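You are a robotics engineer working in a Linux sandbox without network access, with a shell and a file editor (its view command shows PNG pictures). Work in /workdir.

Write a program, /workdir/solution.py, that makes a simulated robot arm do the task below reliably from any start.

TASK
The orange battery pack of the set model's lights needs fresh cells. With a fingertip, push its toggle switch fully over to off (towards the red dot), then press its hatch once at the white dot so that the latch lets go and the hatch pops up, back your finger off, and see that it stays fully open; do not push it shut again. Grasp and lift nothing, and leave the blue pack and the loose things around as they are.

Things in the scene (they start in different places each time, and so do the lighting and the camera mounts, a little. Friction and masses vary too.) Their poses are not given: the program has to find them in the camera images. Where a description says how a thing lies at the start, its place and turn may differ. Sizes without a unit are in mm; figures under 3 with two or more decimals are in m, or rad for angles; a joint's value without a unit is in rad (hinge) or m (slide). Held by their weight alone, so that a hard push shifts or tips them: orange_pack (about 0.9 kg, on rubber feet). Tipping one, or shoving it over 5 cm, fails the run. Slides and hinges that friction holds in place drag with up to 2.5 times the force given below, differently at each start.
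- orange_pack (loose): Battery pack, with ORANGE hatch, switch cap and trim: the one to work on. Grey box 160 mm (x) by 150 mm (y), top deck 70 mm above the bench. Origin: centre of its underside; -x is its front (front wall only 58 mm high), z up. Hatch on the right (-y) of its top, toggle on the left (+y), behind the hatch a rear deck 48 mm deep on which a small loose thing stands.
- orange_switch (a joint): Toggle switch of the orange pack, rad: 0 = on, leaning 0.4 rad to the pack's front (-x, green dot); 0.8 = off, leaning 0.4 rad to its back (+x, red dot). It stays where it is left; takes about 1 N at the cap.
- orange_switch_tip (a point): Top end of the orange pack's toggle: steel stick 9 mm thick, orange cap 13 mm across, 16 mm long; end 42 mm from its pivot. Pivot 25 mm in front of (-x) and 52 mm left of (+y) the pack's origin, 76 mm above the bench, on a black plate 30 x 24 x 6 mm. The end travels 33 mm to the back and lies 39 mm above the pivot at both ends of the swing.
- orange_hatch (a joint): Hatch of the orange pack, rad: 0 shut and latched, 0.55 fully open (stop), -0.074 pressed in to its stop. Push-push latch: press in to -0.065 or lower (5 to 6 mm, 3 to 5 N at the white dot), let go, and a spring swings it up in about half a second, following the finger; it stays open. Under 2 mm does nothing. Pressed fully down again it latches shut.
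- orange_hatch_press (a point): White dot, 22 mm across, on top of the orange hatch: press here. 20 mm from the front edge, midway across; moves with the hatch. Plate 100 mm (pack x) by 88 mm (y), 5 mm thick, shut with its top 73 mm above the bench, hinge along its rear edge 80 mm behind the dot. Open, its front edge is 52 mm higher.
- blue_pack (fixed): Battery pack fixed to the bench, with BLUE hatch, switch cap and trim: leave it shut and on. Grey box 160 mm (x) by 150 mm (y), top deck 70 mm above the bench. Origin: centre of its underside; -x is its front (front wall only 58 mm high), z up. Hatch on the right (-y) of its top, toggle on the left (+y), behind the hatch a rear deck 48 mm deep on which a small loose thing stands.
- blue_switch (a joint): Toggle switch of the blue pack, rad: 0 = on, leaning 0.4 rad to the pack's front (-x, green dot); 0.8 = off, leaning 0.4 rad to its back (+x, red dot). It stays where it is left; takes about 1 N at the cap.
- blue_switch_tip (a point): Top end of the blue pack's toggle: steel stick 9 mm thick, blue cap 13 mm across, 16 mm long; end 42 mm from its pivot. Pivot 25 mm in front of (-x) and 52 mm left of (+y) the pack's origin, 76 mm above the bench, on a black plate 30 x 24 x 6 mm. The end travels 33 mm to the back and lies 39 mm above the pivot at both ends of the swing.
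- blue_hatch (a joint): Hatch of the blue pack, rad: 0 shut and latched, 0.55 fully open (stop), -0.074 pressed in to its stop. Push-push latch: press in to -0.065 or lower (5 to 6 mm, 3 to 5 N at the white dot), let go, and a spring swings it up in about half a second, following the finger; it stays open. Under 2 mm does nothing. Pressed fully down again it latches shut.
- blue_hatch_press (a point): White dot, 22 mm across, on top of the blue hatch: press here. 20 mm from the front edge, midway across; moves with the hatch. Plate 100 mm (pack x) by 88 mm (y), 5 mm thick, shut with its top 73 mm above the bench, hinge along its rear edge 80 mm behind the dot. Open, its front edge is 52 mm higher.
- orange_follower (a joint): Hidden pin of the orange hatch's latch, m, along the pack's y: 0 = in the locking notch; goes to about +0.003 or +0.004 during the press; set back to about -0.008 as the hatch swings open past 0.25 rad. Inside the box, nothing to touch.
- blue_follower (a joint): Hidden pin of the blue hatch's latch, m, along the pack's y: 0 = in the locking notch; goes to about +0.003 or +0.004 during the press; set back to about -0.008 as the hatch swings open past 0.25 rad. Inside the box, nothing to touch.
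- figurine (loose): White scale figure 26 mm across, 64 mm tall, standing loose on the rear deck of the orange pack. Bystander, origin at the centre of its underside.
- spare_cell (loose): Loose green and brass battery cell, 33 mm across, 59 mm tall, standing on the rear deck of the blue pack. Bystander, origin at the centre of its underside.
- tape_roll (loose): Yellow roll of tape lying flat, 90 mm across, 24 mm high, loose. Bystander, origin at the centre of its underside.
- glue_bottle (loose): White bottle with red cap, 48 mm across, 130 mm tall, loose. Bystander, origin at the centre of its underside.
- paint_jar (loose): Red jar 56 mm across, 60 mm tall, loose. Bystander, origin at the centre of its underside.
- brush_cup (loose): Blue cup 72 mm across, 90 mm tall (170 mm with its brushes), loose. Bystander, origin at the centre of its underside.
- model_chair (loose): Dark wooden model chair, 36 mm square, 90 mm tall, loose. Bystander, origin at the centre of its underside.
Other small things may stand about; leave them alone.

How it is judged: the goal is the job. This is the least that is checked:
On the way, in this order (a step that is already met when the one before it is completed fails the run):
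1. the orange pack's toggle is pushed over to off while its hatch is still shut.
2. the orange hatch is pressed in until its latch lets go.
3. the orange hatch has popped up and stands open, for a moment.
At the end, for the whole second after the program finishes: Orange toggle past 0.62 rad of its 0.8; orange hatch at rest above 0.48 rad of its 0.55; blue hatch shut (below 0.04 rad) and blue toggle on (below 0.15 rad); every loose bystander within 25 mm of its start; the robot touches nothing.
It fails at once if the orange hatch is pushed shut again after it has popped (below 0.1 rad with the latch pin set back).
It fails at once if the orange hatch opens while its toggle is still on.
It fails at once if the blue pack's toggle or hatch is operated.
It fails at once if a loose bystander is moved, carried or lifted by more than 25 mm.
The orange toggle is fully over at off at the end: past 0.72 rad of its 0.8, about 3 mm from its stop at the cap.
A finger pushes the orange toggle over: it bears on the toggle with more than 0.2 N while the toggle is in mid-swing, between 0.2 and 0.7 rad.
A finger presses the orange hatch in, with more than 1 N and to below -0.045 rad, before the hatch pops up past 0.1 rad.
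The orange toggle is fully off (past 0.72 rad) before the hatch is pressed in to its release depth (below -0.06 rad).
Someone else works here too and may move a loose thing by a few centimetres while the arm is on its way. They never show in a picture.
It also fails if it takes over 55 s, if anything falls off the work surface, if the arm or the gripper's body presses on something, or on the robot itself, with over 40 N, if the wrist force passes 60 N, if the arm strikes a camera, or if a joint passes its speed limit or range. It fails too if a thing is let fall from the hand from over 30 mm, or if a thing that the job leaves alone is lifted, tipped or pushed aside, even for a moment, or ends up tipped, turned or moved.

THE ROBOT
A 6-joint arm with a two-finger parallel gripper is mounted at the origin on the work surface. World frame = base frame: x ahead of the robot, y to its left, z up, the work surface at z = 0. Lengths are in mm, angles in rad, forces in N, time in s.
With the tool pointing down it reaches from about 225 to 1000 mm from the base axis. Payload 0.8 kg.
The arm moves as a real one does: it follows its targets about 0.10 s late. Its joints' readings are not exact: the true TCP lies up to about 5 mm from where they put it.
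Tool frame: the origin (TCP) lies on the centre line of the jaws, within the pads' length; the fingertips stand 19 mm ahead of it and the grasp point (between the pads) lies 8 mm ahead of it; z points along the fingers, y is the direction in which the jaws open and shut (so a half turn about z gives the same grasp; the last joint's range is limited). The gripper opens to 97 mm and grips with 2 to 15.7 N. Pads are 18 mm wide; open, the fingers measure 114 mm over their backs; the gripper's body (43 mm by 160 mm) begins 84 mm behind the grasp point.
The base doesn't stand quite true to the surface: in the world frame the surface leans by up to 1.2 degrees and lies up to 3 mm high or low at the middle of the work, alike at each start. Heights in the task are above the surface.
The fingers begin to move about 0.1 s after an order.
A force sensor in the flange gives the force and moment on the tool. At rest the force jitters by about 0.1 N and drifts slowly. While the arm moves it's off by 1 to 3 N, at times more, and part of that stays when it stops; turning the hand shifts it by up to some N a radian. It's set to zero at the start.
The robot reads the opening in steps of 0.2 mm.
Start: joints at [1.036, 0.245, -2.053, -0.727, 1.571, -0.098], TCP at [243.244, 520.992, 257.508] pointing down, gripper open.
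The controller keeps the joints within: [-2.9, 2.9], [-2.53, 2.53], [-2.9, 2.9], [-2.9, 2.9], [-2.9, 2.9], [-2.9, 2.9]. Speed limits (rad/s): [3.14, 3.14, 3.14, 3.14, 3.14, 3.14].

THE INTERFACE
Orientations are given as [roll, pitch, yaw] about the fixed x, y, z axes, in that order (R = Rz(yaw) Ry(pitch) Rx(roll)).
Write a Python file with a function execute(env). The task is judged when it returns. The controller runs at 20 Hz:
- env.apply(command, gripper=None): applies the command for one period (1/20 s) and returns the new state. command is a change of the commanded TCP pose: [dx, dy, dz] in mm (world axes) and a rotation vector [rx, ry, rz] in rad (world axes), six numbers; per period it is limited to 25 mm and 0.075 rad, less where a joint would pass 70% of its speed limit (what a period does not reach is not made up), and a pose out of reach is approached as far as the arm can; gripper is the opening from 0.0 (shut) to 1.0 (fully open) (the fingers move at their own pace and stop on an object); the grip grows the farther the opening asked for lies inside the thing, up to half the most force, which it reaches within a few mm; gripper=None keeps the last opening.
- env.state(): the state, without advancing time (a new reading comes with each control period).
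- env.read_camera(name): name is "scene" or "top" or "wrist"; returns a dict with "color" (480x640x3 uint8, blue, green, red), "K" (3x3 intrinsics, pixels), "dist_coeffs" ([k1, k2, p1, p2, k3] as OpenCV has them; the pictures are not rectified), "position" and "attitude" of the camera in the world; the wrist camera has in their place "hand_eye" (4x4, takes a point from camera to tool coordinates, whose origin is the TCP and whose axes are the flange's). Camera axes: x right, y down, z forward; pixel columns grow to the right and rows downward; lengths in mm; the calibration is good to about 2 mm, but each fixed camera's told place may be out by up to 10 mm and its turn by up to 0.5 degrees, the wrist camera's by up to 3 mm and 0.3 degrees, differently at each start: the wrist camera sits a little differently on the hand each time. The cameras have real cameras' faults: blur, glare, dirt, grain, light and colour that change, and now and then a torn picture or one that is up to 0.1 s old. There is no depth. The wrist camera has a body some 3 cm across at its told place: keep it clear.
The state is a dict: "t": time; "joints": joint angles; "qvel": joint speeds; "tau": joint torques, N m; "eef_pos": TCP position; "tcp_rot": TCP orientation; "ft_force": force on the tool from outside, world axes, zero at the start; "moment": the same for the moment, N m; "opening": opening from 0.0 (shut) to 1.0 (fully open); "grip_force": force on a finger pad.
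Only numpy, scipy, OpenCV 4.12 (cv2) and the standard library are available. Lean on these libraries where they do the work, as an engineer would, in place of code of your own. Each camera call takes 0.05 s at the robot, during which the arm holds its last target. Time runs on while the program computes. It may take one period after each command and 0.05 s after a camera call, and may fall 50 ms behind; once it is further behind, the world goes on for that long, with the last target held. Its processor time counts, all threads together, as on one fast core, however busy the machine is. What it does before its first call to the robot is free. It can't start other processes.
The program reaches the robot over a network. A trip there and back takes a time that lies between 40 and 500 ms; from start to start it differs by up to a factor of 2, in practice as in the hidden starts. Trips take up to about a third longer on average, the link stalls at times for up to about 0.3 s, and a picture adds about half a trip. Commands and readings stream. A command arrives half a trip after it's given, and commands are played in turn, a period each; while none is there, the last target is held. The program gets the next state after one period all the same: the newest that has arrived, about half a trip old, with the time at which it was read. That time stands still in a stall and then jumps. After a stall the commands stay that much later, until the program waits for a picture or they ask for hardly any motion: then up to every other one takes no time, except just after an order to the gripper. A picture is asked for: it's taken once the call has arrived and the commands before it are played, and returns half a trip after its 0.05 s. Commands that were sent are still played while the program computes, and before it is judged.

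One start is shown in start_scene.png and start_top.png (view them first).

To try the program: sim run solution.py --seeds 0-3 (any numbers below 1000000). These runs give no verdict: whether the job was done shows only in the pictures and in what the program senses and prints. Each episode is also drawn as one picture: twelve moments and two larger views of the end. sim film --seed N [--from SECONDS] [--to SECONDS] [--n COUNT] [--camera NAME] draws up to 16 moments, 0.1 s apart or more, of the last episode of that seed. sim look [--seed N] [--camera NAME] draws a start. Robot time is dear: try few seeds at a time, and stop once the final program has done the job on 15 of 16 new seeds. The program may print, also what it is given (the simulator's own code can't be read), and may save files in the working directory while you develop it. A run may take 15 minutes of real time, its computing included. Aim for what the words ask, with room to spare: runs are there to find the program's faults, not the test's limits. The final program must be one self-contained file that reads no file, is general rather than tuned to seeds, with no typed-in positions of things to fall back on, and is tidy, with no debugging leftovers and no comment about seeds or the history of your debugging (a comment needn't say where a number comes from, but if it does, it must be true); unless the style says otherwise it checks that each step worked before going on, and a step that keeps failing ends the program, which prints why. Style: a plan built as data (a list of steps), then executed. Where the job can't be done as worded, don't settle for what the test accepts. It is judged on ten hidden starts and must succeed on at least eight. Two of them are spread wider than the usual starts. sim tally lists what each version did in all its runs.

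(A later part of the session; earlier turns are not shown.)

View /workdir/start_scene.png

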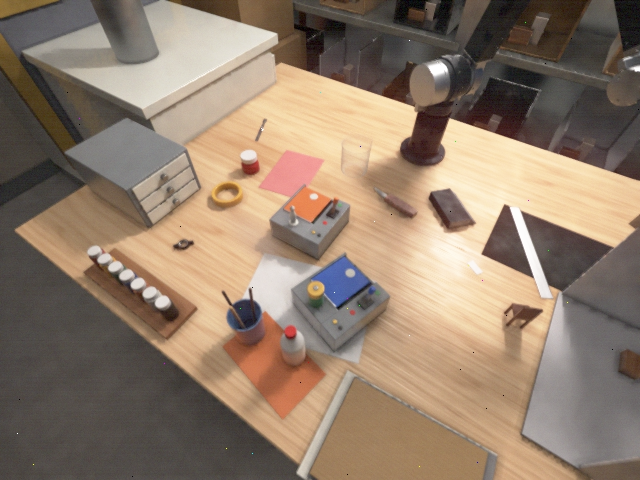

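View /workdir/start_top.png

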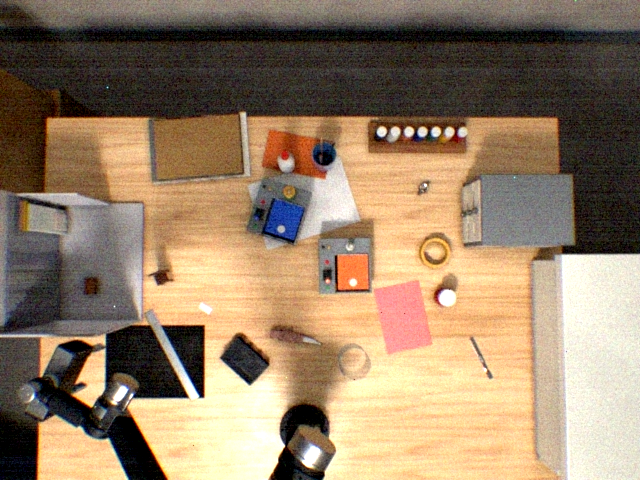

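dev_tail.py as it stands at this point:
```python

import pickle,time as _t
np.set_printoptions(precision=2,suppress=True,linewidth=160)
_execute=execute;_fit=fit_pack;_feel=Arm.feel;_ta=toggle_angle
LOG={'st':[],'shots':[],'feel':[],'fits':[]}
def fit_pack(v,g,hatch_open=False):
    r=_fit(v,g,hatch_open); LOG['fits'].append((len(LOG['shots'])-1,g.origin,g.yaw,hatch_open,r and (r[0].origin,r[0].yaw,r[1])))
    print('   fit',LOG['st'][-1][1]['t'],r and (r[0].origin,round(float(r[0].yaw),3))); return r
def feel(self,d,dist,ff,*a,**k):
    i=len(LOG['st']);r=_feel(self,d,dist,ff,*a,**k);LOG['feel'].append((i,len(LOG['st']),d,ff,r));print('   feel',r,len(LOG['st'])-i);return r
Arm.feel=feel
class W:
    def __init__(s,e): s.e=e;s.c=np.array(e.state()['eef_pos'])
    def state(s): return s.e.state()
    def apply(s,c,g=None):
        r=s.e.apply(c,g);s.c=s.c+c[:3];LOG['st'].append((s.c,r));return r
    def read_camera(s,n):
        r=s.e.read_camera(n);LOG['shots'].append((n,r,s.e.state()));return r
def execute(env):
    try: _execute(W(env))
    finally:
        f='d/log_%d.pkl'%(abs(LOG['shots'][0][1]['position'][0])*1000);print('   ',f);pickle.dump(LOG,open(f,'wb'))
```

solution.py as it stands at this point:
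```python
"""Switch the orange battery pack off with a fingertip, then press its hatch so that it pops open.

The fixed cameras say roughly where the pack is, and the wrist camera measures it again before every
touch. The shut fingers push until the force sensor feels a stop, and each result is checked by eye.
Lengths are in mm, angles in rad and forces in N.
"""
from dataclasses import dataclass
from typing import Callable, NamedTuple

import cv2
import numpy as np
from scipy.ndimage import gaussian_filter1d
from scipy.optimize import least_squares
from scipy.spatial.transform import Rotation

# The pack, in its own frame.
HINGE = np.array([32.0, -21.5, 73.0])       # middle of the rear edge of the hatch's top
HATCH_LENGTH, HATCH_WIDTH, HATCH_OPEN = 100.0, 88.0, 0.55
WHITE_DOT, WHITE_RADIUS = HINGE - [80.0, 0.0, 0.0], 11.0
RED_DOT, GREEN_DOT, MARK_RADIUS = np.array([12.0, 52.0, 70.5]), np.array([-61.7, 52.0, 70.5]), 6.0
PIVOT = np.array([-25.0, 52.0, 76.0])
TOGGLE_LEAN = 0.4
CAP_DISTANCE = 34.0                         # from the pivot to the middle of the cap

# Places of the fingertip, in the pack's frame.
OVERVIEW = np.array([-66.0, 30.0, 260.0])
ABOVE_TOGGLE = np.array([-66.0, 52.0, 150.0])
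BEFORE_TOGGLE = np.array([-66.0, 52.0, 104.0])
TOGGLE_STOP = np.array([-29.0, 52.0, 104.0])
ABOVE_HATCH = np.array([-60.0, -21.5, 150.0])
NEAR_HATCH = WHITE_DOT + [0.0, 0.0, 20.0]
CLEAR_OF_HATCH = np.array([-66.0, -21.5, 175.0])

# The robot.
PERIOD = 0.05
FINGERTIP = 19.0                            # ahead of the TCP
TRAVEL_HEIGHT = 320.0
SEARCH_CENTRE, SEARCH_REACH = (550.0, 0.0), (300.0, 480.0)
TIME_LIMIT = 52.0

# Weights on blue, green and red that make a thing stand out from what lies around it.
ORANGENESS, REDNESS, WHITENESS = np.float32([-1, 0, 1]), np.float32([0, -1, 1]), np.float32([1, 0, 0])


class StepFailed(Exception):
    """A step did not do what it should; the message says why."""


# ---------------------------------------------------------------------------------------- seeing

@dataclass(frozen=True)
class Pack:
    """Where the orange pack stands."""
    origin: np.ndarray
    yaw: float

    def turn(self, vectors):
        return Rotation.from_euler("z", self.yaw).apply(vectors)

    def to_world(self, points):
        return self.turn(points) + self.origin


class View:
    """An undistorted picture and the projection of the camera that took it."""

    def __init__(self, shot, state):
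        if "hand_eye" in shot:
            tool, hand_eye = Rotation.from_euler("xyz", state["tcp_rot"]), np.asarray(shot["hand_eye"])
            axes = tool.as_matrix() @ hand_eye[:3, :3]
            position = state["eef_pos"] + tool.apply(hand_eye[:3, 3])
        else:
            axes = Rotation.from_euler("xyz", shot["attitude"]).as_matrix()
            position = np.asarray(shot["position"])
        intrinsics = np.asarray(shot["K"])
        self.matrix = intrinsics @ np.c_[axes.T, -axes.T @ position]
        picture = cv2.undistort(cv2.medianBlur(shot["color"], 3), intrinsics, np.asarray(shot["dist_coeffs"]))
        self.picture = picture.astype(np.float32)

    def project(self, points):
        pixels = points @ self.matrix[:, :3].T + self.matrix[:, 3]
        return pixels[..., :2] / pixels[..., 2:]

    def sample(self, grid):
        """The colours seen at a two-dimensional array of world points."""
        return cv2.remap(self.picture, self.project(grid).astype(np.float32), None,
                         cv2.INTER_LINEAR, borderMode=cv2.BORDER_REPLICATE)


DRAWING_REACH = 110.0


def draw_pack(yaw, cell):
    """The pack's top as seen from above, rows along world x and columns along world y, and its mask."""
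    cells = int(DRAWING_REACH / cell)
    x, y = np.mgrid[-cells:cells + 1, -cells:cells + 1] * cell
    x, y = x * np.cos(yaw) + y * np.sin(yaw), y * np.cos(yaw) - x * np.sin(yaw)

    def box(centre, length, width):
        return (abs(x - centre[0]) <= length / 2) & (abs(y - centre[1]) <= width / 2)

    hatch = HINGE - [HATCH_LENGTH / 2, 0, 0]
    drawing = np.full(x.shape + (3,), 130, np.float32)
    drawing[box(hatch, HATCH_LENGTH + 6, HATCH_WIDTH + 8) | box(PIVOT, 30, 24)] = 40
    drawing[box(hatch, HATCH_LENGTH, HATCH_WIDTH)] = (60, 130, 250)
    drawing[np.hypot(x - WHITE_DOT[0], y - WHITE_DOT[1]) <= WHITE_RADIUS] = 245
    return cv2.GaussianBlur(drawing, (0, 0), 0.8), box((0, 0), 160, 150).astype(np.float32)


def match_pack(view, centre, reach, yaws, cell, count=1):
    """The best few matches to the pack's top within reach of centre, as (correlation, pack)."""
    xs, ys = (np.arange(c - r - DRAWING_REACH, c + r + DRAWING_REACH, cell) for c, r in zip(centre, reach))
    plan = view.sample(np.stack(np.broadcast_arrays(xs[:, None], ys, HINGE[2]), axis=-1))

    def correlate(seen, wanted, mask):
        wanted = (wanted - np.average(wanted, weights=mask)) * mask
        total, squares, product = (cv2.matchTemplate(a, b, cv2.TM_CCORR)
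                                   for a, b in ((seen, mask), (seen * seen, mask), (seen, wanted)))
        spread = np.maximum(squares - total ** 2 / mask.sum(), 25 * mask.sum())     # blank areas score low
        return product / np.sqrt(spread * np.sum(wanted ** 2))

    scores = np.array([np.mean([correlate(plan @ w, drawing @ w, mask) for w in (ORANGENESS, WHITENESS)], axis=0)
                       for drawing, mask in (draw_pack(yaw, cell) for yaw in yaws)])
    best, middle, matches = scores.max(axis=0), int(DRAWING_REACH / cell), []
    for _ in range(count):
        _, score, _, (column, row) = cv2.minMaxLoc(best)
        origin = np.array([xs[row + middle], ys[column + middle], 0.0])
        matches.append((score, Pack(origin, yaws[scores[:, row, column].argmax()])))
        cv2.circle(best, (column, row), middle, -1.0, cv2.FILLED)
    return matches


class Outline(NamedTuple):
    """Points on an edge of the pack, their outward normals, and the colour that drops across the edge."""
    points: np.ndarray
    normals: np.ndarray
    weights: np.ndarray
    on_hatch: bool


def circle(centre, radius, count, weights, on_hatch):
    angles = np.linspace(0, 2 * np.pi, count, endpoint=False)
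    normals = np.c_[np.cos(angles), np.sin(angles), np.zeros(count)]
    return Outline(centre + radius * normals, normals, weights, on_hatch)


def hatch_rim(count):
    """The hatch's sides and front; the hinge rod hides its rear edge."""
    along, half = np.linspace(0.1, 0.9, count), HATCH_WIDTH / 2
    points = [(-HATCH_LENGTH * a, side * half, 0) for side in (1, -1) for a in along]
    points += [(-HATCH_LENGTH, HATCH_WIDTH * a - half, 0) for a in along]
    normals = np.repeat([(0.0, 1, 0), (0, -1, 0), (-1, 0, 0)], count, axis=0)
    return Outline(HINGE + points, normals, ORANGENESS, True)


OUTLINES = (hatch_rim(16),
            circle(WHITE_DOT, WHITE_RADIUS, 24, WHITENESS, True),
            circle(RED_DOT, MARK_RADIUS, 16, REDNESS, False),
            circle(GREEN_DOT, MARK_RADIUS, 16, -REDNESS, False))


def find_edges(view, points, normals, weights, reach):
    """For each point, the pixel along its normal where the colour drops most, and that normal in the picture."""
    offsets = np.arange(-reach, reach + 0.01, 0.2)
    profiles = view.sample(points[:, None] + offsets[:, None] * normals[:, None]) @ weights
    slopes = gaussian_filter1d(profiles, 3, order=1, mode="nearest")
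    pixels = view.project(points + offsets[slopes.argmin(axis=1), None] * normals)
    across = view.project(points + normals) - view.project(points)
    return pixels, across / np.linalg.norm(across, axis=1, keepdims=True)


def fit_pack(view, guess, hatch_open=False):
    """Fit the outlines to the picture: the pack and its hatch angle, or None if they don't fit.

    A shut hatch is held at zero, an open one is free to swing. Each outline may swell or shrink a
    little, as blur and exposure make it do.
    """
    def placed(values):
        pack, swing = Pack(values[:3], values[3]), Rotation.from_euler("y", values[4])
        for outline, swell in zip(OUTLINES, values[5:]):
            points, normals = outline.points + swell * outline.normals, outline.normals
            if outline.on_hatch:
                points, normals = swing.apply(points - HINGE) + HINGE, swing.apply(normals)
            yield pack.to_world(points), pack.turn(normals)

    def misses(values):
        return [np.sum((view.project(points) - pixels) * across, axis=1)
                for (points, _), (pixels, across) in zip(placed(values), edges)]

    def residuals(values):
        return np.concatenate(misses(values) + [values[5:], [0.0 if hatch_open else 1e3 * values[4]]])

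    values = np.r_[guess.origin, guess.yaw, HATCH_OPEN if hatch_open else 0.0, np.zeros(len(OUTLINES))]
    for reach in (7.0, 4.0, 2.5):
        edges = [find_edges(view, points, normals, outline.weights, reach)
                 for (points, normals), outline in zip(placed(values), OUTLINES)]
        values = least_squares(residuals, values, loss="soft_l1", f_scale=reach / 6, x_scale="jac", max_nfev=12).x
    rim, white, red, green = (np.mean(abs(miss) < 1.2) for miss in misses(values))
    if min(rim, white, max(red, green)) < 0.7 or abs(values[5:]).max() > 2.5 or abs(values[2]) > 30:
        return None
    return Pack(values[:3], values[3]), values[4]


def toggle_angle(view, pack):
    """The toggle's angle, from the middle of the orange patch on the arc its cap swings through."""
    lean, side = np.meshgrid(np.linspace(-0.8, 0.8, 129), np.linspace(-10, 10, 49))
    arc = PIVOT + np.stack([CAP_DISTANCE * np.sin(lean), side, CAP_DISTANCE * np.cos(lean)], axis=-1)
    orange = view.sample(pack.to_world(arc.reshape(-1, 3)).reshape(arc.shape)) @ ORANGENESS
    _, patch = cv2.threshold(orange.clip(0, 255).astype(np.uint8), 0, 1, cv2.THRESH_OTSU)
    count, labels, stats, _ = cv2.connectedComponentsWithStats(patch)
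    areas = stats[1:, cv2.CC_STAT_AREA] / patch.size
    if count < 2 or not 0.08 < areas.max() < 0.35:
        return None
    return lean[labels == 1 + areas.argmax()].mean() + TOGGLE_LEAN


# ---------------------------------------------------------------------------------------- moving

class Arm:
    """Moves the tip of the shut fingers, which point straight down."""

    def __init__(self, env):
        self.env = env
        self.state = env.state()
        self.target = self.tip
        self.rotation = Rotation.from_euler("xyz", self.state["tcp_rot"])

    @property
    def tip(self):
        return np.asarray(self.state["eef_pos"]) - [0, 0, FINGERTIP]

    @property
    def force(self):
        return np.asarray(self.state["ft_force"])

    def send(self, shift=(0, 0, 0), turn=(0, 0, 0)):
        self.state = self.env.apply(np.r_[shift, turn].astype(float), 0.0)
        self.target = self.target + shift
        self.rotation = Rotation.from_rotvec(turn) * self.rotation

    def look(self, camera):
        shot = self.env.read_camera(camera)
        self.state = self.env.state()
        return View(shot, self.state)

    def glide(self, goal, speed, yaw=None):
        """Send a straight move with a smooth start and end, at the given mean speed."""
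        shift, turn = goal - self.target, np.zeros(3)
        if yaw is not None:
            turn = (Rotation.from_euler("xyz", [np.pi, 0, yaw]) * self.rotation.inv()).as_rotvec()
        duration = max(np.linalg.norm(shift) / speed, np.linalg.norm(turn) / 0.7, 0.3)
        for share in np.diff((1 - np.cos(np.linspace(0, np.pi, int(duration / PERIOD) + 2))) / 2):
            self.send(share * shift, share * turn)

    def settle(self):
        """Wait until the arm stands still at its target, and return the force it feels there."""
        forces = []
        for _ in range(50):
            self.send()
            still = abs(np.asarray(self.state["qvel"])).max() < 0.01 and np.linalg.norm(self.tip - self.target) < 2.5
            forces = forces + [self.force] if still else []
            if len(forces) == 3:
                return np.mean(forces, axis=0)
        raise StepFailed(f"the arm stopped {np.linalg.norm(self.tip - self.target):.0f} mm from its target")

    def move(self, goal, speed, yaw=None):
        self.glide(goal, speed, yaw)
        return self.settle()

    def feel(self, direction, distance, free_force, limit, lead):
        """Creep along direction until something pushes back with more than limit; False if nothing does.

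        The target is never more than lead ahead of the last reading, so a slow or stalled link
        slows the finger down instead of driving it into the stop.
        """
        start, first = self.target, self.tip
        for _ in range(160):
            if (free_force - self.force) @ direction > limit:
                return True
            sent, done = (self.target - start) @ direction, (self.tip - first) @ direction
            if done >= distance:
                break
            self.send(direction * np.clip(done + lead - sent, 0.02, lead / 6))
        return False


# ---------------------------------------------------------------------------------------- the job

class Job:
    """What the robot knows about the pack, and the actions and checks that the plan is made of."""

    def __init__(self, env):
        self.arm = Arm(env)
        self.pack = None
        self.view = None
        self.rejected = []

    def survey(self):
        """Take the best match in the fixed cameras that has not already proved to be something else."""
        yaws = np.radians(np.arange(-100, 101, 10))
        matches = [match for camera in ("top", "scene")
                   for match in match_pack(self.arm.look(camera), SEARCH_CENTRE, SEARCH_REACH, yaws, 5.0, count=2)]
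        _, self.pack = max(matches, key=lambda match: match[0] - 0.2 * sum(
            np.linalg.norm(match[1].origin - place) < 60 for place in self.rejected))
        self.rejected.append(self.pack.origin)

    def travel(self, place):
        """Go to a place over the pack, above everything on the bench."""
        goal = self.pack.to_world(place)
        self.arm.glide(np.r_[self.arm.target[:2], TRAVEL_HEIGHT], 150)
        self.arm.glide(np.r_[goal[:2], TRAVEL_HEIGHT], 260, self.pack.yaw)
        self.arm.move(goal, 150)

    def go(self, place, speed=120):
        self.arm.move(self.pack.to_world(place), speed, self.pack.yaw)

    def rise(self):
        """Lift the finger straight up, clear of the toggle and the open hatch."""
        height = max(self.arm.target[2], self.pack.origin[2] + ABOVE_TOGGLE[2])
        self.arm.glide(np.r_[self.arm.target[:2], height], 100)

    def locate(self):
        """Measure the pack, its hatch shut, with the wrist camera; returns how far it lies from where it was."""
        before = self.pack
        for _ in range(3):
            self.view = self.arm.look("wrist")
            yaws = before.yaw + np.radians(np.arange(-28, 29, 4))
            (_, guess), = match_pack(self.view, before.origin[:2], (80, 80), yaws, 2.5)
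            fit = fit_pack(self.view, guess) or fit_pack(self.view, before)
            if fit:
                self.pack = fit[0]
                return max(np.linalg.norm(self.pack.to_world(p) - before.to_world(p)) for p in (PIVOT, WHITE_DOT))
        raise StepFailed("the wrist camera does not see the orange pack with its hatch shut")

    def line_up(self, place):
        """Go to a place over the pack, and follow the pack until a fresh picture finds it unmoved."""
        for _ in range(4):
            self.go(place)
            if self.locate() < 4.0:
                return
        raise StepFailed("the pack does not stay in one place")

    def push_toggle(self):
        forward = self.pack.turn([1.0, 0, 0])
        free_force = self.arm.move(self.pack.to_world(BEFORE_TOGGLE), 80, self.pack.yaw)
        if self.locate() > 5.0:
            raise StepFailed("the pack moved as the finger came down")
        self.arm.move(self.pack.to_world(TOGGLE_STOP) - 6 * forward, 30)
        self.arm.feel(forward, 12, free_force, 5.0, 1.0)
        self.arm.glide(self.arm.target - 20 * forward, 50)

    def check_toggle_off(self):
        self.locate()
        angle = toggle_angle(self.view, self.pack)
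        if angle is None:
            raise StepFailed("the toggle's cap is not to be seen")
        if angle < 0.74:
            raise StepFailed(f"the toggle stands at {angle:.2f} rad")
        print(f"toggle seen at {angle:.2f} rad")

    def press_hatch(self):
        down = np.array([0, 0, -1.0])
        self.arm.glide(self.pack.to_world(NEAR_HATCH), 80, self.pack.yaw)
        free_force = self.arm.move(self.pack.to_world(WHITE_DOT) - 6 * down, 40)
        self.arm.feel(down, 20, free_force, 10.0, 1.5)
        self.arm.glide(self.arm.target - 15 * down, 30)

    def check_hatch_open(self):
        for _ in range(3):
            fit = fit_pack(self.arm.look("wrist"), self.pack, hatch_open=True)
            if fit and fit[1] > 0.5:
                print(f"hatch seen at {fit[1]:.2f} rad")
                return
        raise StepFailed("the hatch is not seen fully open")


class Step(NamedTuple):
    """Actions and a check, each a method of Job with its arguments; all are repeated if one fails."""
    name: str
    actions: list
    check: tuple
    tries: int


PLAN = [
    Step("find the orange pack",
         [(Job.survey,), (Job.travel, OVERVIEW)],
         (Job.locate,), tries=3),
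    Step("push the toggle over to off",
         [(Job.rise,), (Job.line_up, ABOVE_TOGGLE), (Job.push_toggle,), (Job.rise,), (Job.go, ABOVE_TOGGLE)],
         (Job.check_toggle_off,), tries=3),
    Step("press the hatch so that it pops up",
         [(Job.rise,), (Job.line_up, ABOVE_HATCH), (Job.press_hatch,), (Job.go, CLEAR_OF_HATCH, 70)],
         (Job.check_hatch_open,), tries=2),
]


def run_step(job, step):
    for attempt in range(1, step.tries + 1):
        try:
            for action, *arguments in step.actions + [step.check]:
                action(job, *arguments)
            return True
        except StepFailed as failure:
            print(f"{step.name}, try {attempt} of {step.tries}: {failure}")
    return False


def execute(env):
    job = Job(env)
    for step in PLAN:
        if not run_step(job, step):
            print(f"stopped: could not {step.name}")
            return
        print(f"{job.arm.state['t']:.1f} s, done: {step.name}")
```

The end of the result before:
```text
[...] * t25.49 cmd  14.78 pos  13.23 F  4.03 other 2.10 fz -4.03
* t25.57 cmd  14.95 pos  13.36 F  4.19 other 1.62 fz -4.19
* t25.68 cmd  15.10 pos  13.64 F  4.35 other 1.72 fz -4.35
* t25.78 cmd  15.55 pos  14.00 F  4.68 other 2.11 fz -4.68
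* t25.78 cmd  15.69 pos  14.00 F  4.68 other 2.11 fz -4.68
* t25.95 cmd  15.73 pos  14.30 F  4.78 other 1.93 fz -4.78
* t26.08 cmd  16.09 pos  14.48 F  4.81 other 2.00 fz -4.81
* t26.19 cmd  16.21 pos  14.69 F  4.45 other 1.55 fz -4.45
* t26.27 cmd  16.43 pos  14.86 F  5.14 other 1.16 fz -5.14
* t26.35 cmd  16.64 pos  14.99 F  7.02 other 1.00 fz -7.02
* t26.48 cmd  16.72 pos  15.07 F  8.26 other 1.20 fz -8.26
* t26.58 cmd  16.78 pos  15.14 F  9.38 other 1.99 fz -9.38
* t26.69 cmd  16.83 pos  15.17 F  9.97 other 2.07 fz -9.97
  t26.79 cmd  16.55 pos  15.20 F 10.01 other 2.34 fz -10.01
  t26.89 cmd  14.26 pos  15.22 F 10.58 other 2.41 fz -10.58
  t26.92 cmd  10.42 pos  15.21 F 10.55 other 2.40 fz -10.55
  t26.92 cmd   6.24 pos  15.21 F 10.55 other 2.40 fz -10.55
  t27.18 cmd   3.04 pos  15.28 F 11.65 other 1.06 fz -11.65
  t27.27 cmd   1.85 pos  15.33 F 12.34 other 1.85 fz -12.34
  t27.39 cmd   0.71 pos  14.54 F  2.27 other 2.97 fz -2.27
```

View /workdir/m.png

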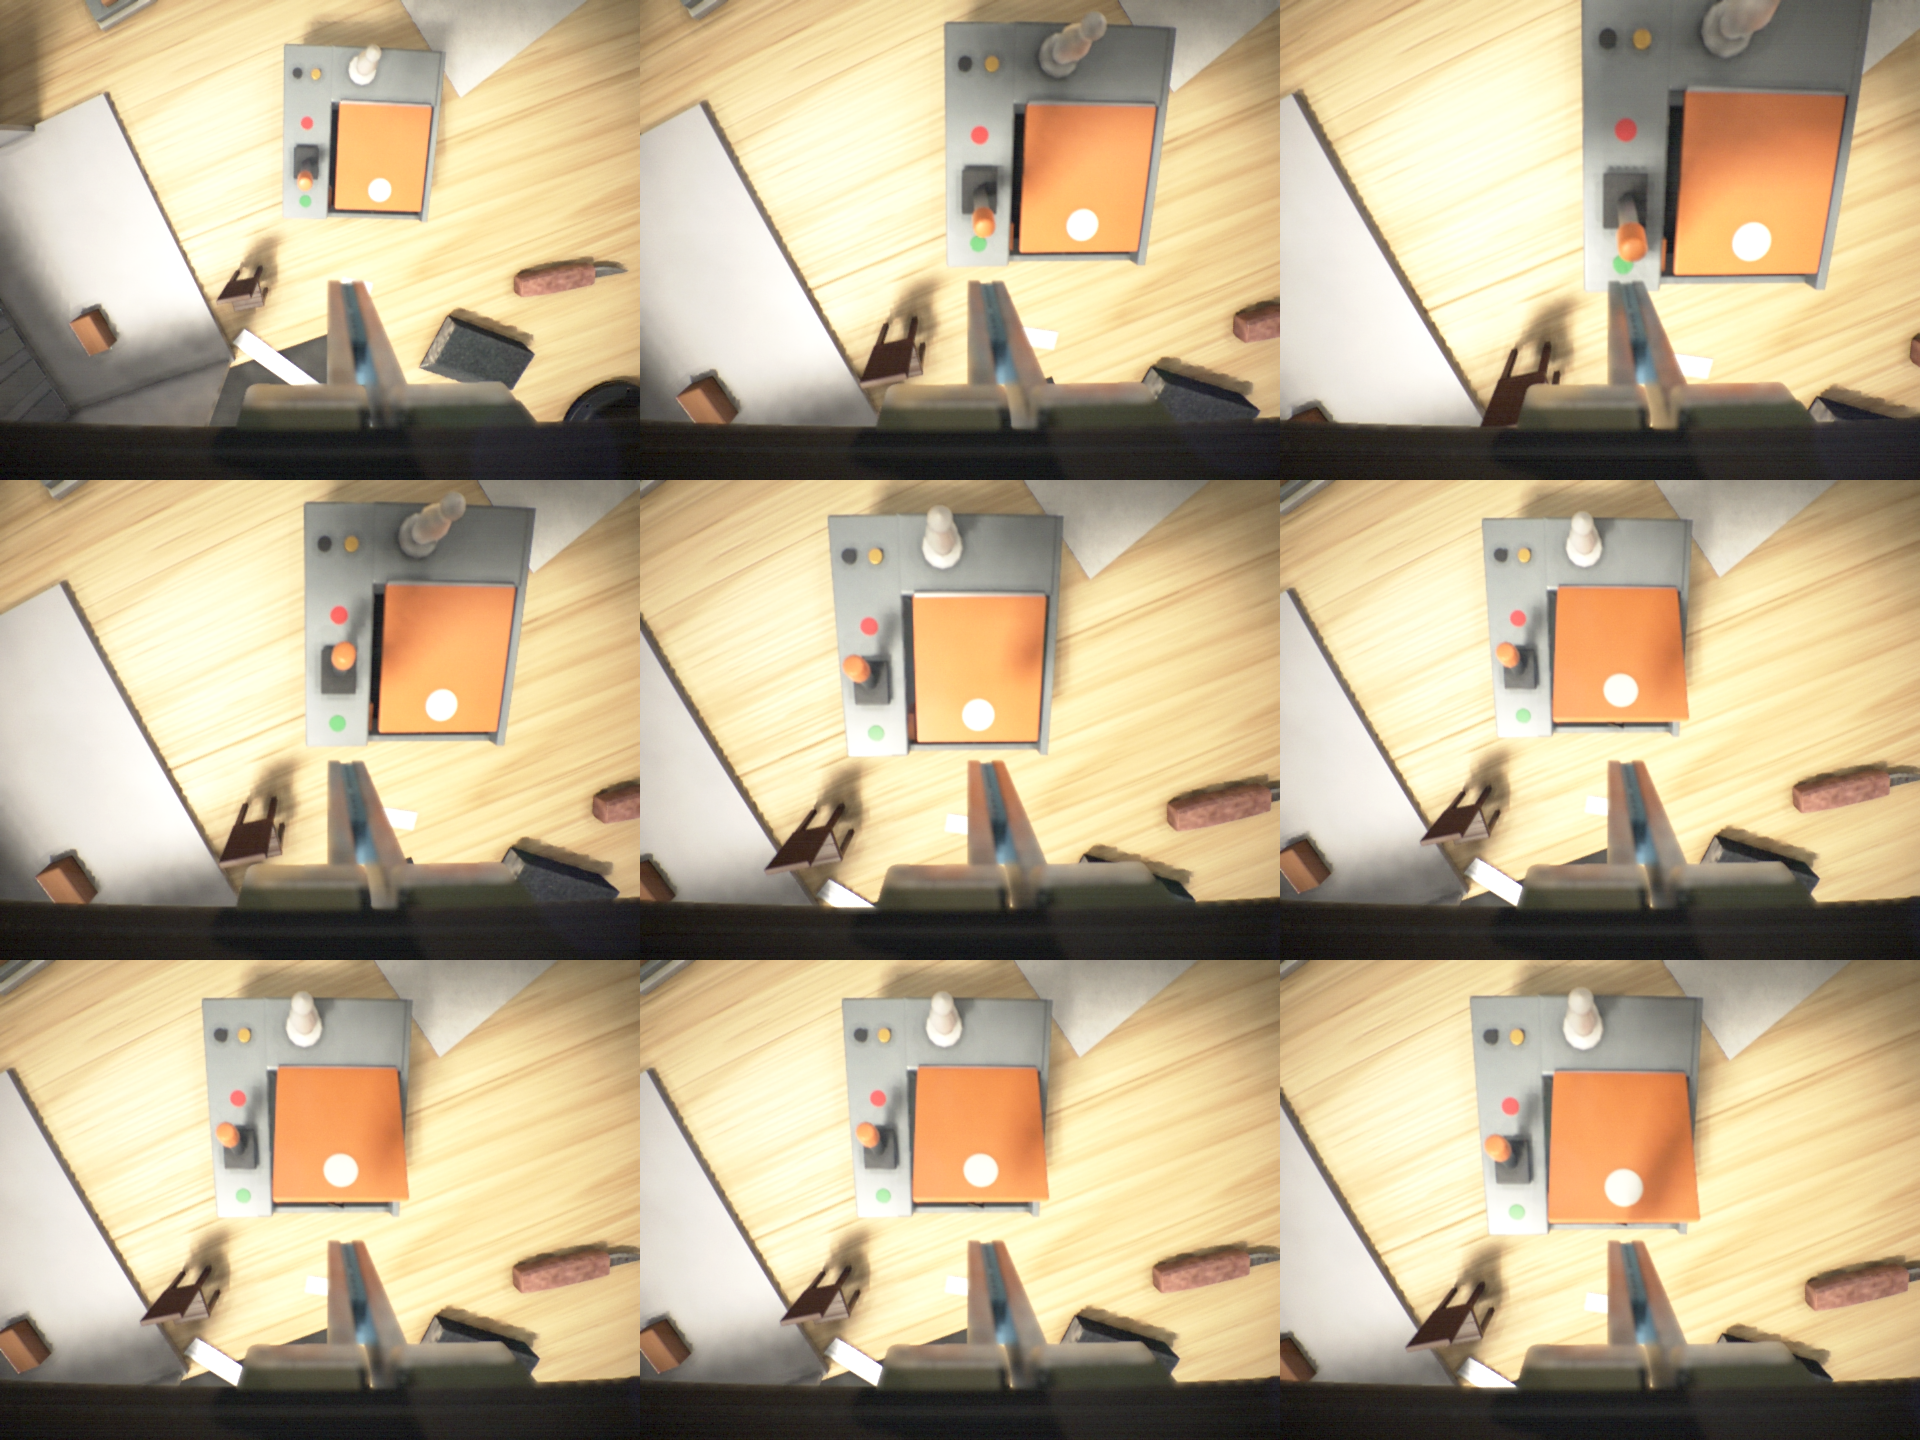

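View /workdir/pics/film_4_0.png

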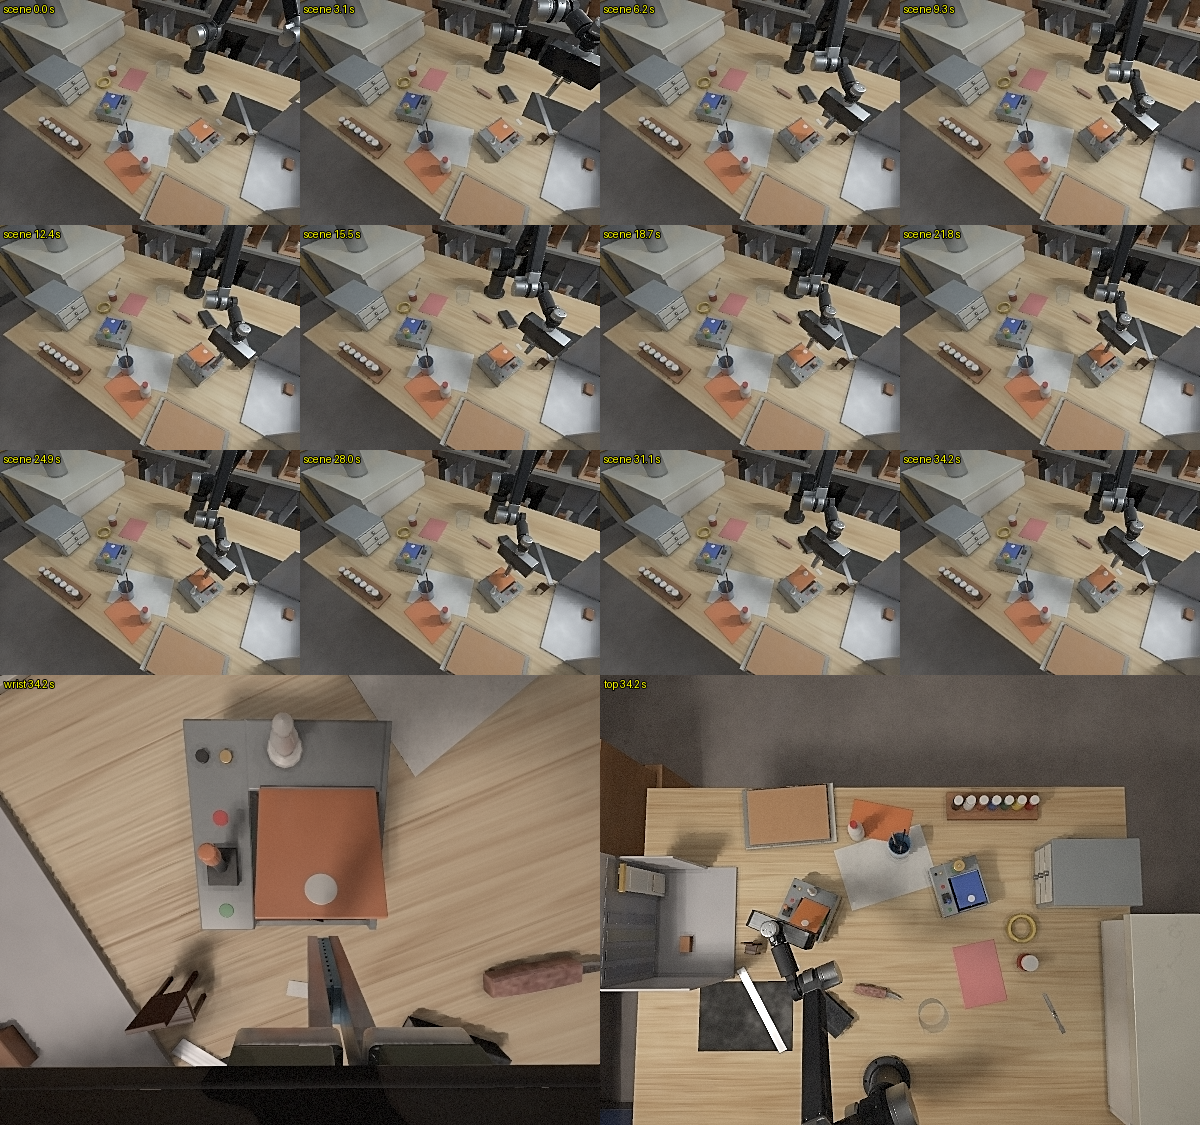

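```bash
cd /workdir; cat > t4.py <<'E'
import sys,pickle
src=open('solution.py').read().replace("    if min(rim, white","    print('  ',rim,white,red,green,values);D.append((misses(values),edges))\n    if min(rim, white")
D=[];exec(src)
np.set_printoptions(precision=2,suppress=True,linewidth=200)
L=pickle.load(open(sys.argv[1],'rb'))
for i,o,y,op,r in L['fits']:
    n,c,s=L['shots'][i];v=View(c,s);print(i,op);r=fit_pack(v,Pack(o,y),op)
    if r: print('   toggle',toggle_angle(v,r[0]))
    else: print(D[-1][0][0])
E
python3 t4.py d/log_465785.pkl
```

```text
2 False
   1.0 1.0 1.0 1.0 [535.49 247.89   8.08  -0.38   0.     0.23   0.54  -0.2   -0.18]
   toggle -0.054992816091954
3 False
   0.9583333333333334 1.0 1.0 0.875 [535.19 247.02   7.47  -0.38  -0.    -0.3    0.4   -0.13  -0.14]
   toggle -0.07511513157894739
4 False
   0.8958333333333334 1.0 1.0 0.6875 [534.89 246.62   7.47  -0.38  -0.    -0.66   0.36  -0.15  -0.29]
   toggle -0.07563123441396513
5 False
   1.0 1.0 1.0 1.0 [535.17 246.92   7.2   -0.38  -0.    -0.26   0.38  -0.1   -0.14]
   toggle 0.7989846570397112
6 False
   1.0 1.0 1.0 1.0 [535.17 246.68   9.54  -0.38   0.    -0.26   0.42  -0.13  -0.25]
   toggle 0.7939397424103036
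7 True
   1.0 0.25 1.0 1.0 [535.78 246.44  10.37  -0.37   0.54  -0.48   0.05  -0.14  -0.34]
[ 0.3   0.03  0.04  0.06  0.07  0.37  0.39  0.41  0.12  0.14  0.15  0.17  0.49  0.51 -0.09  0.23 -0.13 -0.14 -0.14  0.14 -0.16  0.12  0.41  0.41  0.7   0.4   0.4   0.39  0.08  0.39  0.07  0.07  0.02
 -0.61 -0.62 -0.64 -0.65 -0.66 -0.67 -0.37 -0.69 -0.4  -0.41 -0.42 -0.43 -0.13 -0.14 -0.15]
8 True
   1.0 0.2916666666666667 1.0 1.0 [535.8  246.43  10.4   -0.37   0.54  -0.48   0.11  -0.14  -0.32]
[ 0.32  0.05  0.05  0.06  0.07  0.36  0.37  0.38  0.09  0.1   0.11  0.12  0.43  0.44  0.14  0.15 -0.13 -0.43 -0.15  0.13  0.12  0.12  0.4   0.4   0.69  0.39  0.39  0.38  0.07  0.37  0.05  0.05  0.01
 -0.62 -0.62 -0.63 -0.64 -0.65 -0.65 -0.35 -0.67 -0.36 -0.37 -0.38 -0.39 -0.39 -0.09 -0.1 ]
9 True
   1.0 0.25 1.0 1.0 [535.78 246.45  10.32  -0.37   0.54  -0.47   0.05  -0.13  -0.34]
[ 0.33  0.06  0.07  0.08  0.09  0.39  0.4   0.41  0.12  0.13  0.14  0.15  0.46  0.48  0.18 -0.12 -0.13 -0.14 -0.15  0.13  0.12  0.12  0.4   0.4   0.69  0.38  0.38  0.37  0.06  0.35  0.04  0.03  0.07
 -0.56 -0.57 -0.57 -0.58 -0.59 -0.6  -0.61 -0.62 -0.62 -0.32 -0.33 -0.34 -0.35 -0.05 -0.37]
10 False
   0.4166666666666667 0.4583333333333333 1.0 0.3125 [537.16 245.13  11.09  -0.35  -0.     3.93   2.12  -0.14  -0.66]
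[ 3.93  3.55  3.48  3.11  2.44  2.08  1.14 -0.09 -1.01 -1.63 -2.25 -2.85 -3.17 -3.2  -3.51 -3.54  3.73  3.46  3.18  2.01  1.15  0.   -0.54 -1.08 -1.61 -1.85 -2.08 -2.02 -2.25  3.5   1.26  2.15 -1.48
 -1.17 -1.13 -0.81 -0.5  -0.19 -0.14 -1.43 -0.06 -0.01  0.3   0.61  0.66  0.97  1.01  1.32]
10 False
   0.3541666666666667 0.4166666666666667 1.0 0.125 [537.52 244.88  11.15  -0.33   0.     4.41   2.34  -0.2   -0.84]
[ 4.44  4.04  3.94  3.54  3.14  2.45  1.48  0.22 -0.73 -1.67 -2.31 -2.66 -3.   -3.34 -3.39 -3.73  3.73  3.48  3.54  2.99  2.15  1.02  0.49 -0.02 -1.12 -1.34 -1.54 -1.75 -1.67  2.13 -2.07 -0.01 -2.31
 -1.97 -1.64 -1.31 -0.97 -0.64 -0.57 -0.24 -0.44 -0.11  0.22  0.56  0.89  0.96  1.29  1.62]
11 False
   0.3958333333333333 0.7083333333333334 1.0 0.125 [537.63 244.93  10.92  -0.33   0.     4.56   2.32  -0.13  -0.94]
[ 0.19  4.05  3.95  3.84  3.14  2.75  1.47  0.21 -0.45 -1.39 -2.04 -2.68 -3.03 -3.09 -3.43 -0.69  3.63  3.69  3.45  2.91  2.37  1.24  0.72  0.21 -0.89 -1.39 -1.59 -1.5  -1.7  -1.05  5.28 -0.32 -2.36
 -2.02 -1.69 -1.35 -1.01 -0.67 -0.6  -0.27 -0.2  -0.13  0.21  0.55  0.89  0.96  1.29  1.63]
11 False
   0.3541666666666667 0.6666666666666666 1.0 0.125 [537.71 244.81  11.16  -0.33   0.     4.71   2.45  -0.16  -1.01]
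[ 0.38  3.67  3.6   3.53  3.16  2.79  1.55  0.32 -0.61 -1.23 -2.14 -2.75 -3.07 -3.1  -3.69 -0.91  3.48  3.51  3.24  2.97  2.7   1.84  1.28  0.73 -0.7  -1.52 -1.75 -1.99 -1.93 -2.15 -2.38  0.8  -2.39
 -2.08 -1.77 -1.46 -1.15 -0.84 -0.52 -0.21 -0.44 -0.13  0.18  0.49  0.8   1.12  1.43  1.74]
12 False
   0.4583333333333333 0.16666666666666666 1.0 0.3125 [536.97 245.31  11.    -0.35  -0.     3.56   2.1   -0.16  -0.57]
[ 3.12  3.07  3.02  2.67  2.33  1.1   0.18 -0.44 -1.05 -1.94 -2.54 -3.13 -3.42 -3.72 -4.    3.01  3.04  2.74  2.45  1.26  0.38 -0.79 -1.35 -1.91 -2.45 -2.7  -2.66  0.56  0.01  4.03  0.06  2.63 -1.46
 -1.43 -1.14 -0.84 -0.82 -0.26 -0.23 -1.54 -0.45  0.12  0.14  0.43  0.46  0.75  0.78  0.8 ]
12 False
   0.4166666666666667 0.9583333333333334 1.0 0.1875 [537.74 244.58  11.61  -0.33   0.     4.53   2.32  -0.17  -0.82]
[ 3.53  3.7   3.55  3.11  2.98  1.95  0.93 -0.07 -0.77 -2.05 -2.73 -3.4  -3.78 -4.16  2.54  2.14  3.91  4.    3.79  3.58  3.08  2.28  1.48  1.   -0.37 -0.84 -1.01 -1.18 -1.06 -1.23 -0.83 -1.   -3.
 -2.63 -2.25 -1.88 -1.78 -1.14 -1.03 -0.66 -0.83 -0.46 -0.09  0.28  0.65  1.03  1.4   1.5 ]
```

```bash
cd /workdir; python3 - <<'E'
s=open('solution.py').read()
def R(a,b):
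    global s
    assert s.count(a)==1,a
    s=s.replace(a,b)
R("HATCH_LENGTH, HATCH_WIDTH, HATCH_OPEN = 100.0, 88.0, 0.55\n","HATCH_LENGTH, HATCH_WIDTH, HATCH_THICKNESS, HATCH_OPEN = 100.0, 88.0, 5.0, 0.55\nHINGE_AXIS = HINGE - [0.0, 0.0, HATCH_THICKNESS / 2]\n")
R('''def hatch_rim(count):
    """The hatch's sides and front; the hinge rod hides its rear edge."""
''','''def hatch_rim(count, hatch_open):
    """The hatch's sides and front. The hinge rod hides its rear edge; open, it shows its front face."""
''')
R("HATCH_WIDTH * a - half, 0) for a","HATCH_WIDTH * a - half, -HATCH_THICKNESS if hatch_open else 0) for a")
R('''OUTLINES = (hatch_rim(16),
            circle(WHITE''','''def pack_outlines(hatch_open):
    return (hatch_rim(16, hatch_open),
            circle(WHITE''')
R("zip(OUTLINES, values[5:])","zip(outlines, values[5:])")
R("swing.apply(points - HINGE) + HINGE,","swing.apply(points - HINGE_AXIS) + HINGE_AXIS,")
R("    values = np.r_[guess","    outlines = pack_outlines(hatch_open)\n    values = np.r_[guess")
R("len(OUTLINES)","len(outlines)");R("placed(values), OUTLINES)","placed(values), outlines)")
R("OVERVIEW = np.array([-66.0, 30.0, 260.0])","OVERVIEW = np.array([-66.0, 30.0, 320.0])   # higher than everything on the bench")
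R("TRAVEL_HEIGHT = 320.0\n","");R("TIME_LIMIT = 52.0\n","")
R("        self.target = self.tip\n","        self.target = self.tip\n        self.sag = np.zeros(3)      # from the target to the reading, when last at rest\n")
R("                return np.mean(forces, axis=0)","                self.sag = self.tip - self.target\n                return np.mean(forces, axis=0)")
a=s.index("    def feel(");b=s.index("# ---------------------------------------------------------------------------------------- the job")
s=s[:a]+'''    def wait(self, duration):
        for _ in range(round(duration / PERIOD)):
            self.send()

    def feel(self, direction, end, free_force, limit, lead):
        """Creep along direction until something pushes back with more than limit; False if end comes first.

        The target keeps only about lead ahead of the last reading, so a slow or stalled link slows
        the finger down instead of driving it into the stop.
        """
        deadline = self.state["t"] + 8.0
        while (end - self.tip) @ direction > 0 and self.state["t"] < deadline:
            if (free_force - self.force) @ direction > limit:
                return True
            ahead = (self.target + self.sag - self.tip) @ direction
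            self.send(direction * np.clip(lead - ahead, 0.02, lead / 6))
        return False


'''+s[b:]
a=s.index("    def travel(");b=s.index("    def go(")
s=s[:a]+'''    def travel(self, place):
        """Climb to the height of a place over the pack, then cross the bench to it."""
        goal = self.pack.to_world(place)
        self.arm.glide(np.r_[self.arm.target[:2], goal[2]], 150)
        self.arm.move(goal, 260, self.pack.yaw)

'''+s[b:]
R('''        height = max(self.arm.target[2], self.pack.origin[2] + ABOVE_TOGGLE[2])
        self.arm.glide(np.r_[self.arm.target[:2], height], 100)
''','''        climb = self.pack.to_world(ABOVE_TOGGLE)[2] - self.arm.target[2]
        if climb > 5:
            self.arm.glide(self.arm.target + climb * UP, 100)
''')
R("PERIOD = 0.05\n","PERIOD = 0.05\nUP = np.array([0.0, 0.0, 1.0])\n")
R("- [0, 0, FINGERTIP]","- FINGERTIP * UP")
a=s.index("    def push_toggle(");b=s.index("    def check_toggle_off(")
s=s[:a]+'''    def push_toggle(self):
        """Push most of the way, then feel for the stop, too gently to shift or rock the pack."""
        free_force = self.arm.move(self.pack.to_world(BEFORE_TOGGLE), 80, self.pack.yaw)
        if self.locate() > 5.0:
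            raise StepFailed("the pack moved as the finger came down")
        forward, stop = self.pack.turn([1.0, 0, 0]), self.pack.to_world(TOGGLE_STOP)
        drag = (free_force - self.arm.move(stop - 5 * forward, 30)) @ forward
        self.toggle_limit = np.clip(drag + 2.5, self.toggle_limit, 6.0)
        felt = self.arm.feel(forward, stop + 8 * forward, free_force, self.toggle_limit, lead=1.0)
        self.toggle_limit = min(self.toggle_limit + 0.7, 6.0)       # a further try pushes harder
        self.arm.glide(self.arm.target - 20 * forward, 50)
        if not felt:
            raise StepFailed("the finger did not feel the toggle's stop")

'''+s[b:]
R("        self.rejected = []\n","        self.tried = []\n        self.toggle_limit = 4.0\n")
R("in self.rejected)","in self.tried)");R("self.rejected.append","self.tried.append")
R('"""Take the best match in the fixed cameras that has not already proved to be something else."""','"""Take the best match in the fixed cameras, marking down places that have been tried before."""')
a=s.index("    def press_hatch(");b=s.index("    def check_hatch_open(")
s=s[:a]+'''    def press_hatch(self):
        """Feel for the hatch, press it down to its stop, and let it come back up."""
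        dot = self.pack.to_world(WHITE_DOT)
        self.arm.glide(self.pack.to_world(NEAR_HATCH), 80, self.pack.yaw)
        free_force = self.arm.move(dot + 6 * UP, 40)
        if not self.arm.feel(-UP, dot - 12 * UP, free_force, 2.2, lead=3.0):
            raise StepFailed("the finger did not feel the hatch")
        self.arm.feel(-UP, self.arm.tip - 14 * UP, free_force, 9.5, lead=1.5)
        self.arm.glide(self.arm.target + 15 * UP, 30)

    def wait(self, duration):
        self.arm.wait(duration)

'''+s[b:]
R('''         (Job.check_hatch_open,), tries=2),
''','''         (Job.check_hatch_open,), tries=2),
    Step("see that the hatch stays open",
         [(Job.wait, 1.0)],
         (Job.check_hatch_open,), tries=2),
''')
open('solution.py','w').write(s)
E
sed -i 's/def feel(self,d,dist,ff,\*a,\*\*k):/def feel(self,d,dist,ff,*a,**k):/; s/print(.   feel.,r,len(LOG\[.st.\])-i)/print("   feel",r,"n",len(LOG["st"])-i,"limit",a,"left %.1f"%((dist-self.tip)@d))/' dev_tail.py
sed -i 's/    else: print(D.*//' t4.py; python3 t4.py d/log_465785.pkl | head -26
cat solution.py dev_tail.py > dev.py; sim run dev.py --seeds 1-3
```

```text
2 False
   1.0 1.0 1.0 1.0 [535.49 247.89   8.08  -0.38   0.     0.23   0.54  -0.2   -0.18]
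   toggle -0.054992816091954
3 False
   0.9583333333333334 1.0 1.0 0.875 [535.19 247.02   7.47  -0.38  -0.    -0.3    0.4   -0.13  -0.14]
   toggle -0.07511513157894739
4 False
   0.8958333333333334 1.0 1.0 0.6875 [534.89 246.62   7.47  -0.38  -0.    -0.66   0.36  -0.15  -0.29]
   toggle -0.07563123441396513
5 False
   1.0 1.0 1.0 1.0 [535.17 246.92   7.2   -0.38  -0.    -0.26   0.38  -0.1   -0.14]
   toggle 0.7989846570397112
6 False
   1.0 1.0 1.0 1.0 [535.17 246.68   9.54  -0.38   0.    -0.26   0.42  -0.13  -0.25]
   toggle 0.7939397424103036
7 True
   1.0 0.9583333333333334 1.0 1.0 [535.69 246.43  10.75  -0.37   0.54  -0.62   0.26  -0.14  -0.35]
   toggle 0.7921889507892295
8 True
   1.0 0.9166666666666666 1.0 1.0 [535.68 246.41  10.8   -0.37   0.54  -0.65   0.26  -0.15  -0.31]
   toggle 0.7917431192660551
9 True
   1.0 0.9166666666666666 1.0 1.0 [535.7  246.42  10.64  -0.37   0.54  -0.62   0.29  -0.15  -0.3 ]
   toggle 0.7907762557077627
10 False
   0.4166666666666667 0.4583333333333333 1.0 0.3125 [537.16 245.13  11.09  -0.35  -0.     3.93   2.12  -0.14  -0.66]
seed 1: ran (25.64 s, 0.66 s of it while the program computed)
  peaks (forces smoothed over 0.04 s; joint_speed as a share of its limit): {'wrist_N': 15.25, 'joint_speed': 0.33}
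  printed:
       fit 3.875 (array([ 527.85, -128.32,    6.44]), 0.147)
    4.1 s, done: find the orange pack
       fit 6.1083 (array([ 527.28, -127.81,    5.43]), 0.149)
       fit 7.5333 (array([ 527.21, -127.74,    5.37]), 0.149)
       feel True n 58 limit (np.float64(4.17043532975145),) left 5.5
       fit 13.95 (array([ 527.71, -127.77,    5.4 ]), 0.144)
    toggle seen at 0.79 rad
    14.2 s, done: push the toggle over to off
       fit 15.35 (array([ 527.12, -128.62,    5.6 ]), 0.147)
       feel True n 29 limit (2.2,) left 9.4
       feel True n 30 limit (9.5,) left 8.1
       fit 22.7167 (array([ 527.25, -128.53,    5.15]), 0.149)
    hatch seen at 0.55 rad
    23.0 s, done: press the hatch so that it pops up
       fit 23.975 (array([ 527.29, -128.51,    5.06]), 0.15)
    hatch seen at 0.54 rad
    24.2 s, done: see that the hatch stays open
        d/log_442188.pkl
seed 2: ran (27.73 s, 0.73 s of it while the program computed)
  peaks (forces smoothed over 0.04 s; joint_speed as a share of its limit): {'wrist_N': 12.52, 'joint_speed': 0.25}
  printed:
       fit 3.5083 (array([568.49, 144.43,   6.97]), -0.004)
    3.8 s, done: find the orange pack
       fit 5.8833 (array([567.72, 144.74,   7.06]), -0.002)
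       fit 7.3833 (array([567.49, 144.9 ,   6.84]), -0.002)
       feel True n 80 limit (np.float64(4.003972610766478),) left 4.7
       fit 15.1167 (array([567.38, 144.66,   6.64]), -0.003)
    toggle seen at 0.81 rad
    15.5 s, done: push the toggle over to off
       fit 16.6833 (array([567.48, 144.05,   7.64]), -0.001)
       feel True n 33 limit (2.2,) left 10.2
       feel True n 36 limit (9.5,) left 8.1
       fit 24.6417 (array([567.88, 143.96,   8.16]), 0.002)
    hatch seen at 0.55 rad
    24.9 s, done: press the hatch so that it pops up
       fit 25.9 (array([567.84, 143.95,   8.02]), 0.002)
    hatch seen at 0.55 rad
    26.3 s, done: see that the hatch stays open
        d/log_456802.pkl
seed 3: ran (25.37 s, 0.72 s of it while the program computed)
  peaks (forces smoothed over 0.04 s; joint_speed as a share of its limit): {'wrist_N': 12.43, 'joint_speed': 0.32}
  printed:
       fit 4.2917 (array([ 578.96, -207.76,    6.16]), 0.288)
    4.5 s, done: find the orange pack
       fit 6.4417 (array([ 578.77, -206.92,    6.25]), 0.29)
       fit 7.8333 (array([ 578.6 , -206.85,    6.15]), 0.291)
       feel True n 52 limit (np.float64(4.535036680559335),) left 6.1
       fit 13.825 (array([ 578.46, -206.88,    5.96]), 0.29)
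    toggle seen at 0.83 rad
    14.0 s, done: push the toggle over to off
       fit 15.275 (array([ 578.2 , -207.84,    6.35]), 0.291)
       feel True n 28 limit (2.2,) left 9.1
       feel True n 33 limit (9.5,) left 8.2
       fit 22.5667 (array([ 578.26, -207.72,    5.96]), 0.291)
    hatch seen at 0.56 rad
    22.8 s, done: press the hatch so that it pops up
       fit 23.775 (array([ 578.26, -207.71,    5.96]), 0.292)
    hatch seen at 0.56 rad
    24.0 s, done: see that the hatch stays open
        d/log_470447.pkl
seed 1 drawn, picture: /workdir/pics/film_7_1.png
seed 2 drawn, picture: /workdir/pics/film_7_2.png
seed 3 drawn, picture: /workdir/pics/film_7_3.png
3 run
```

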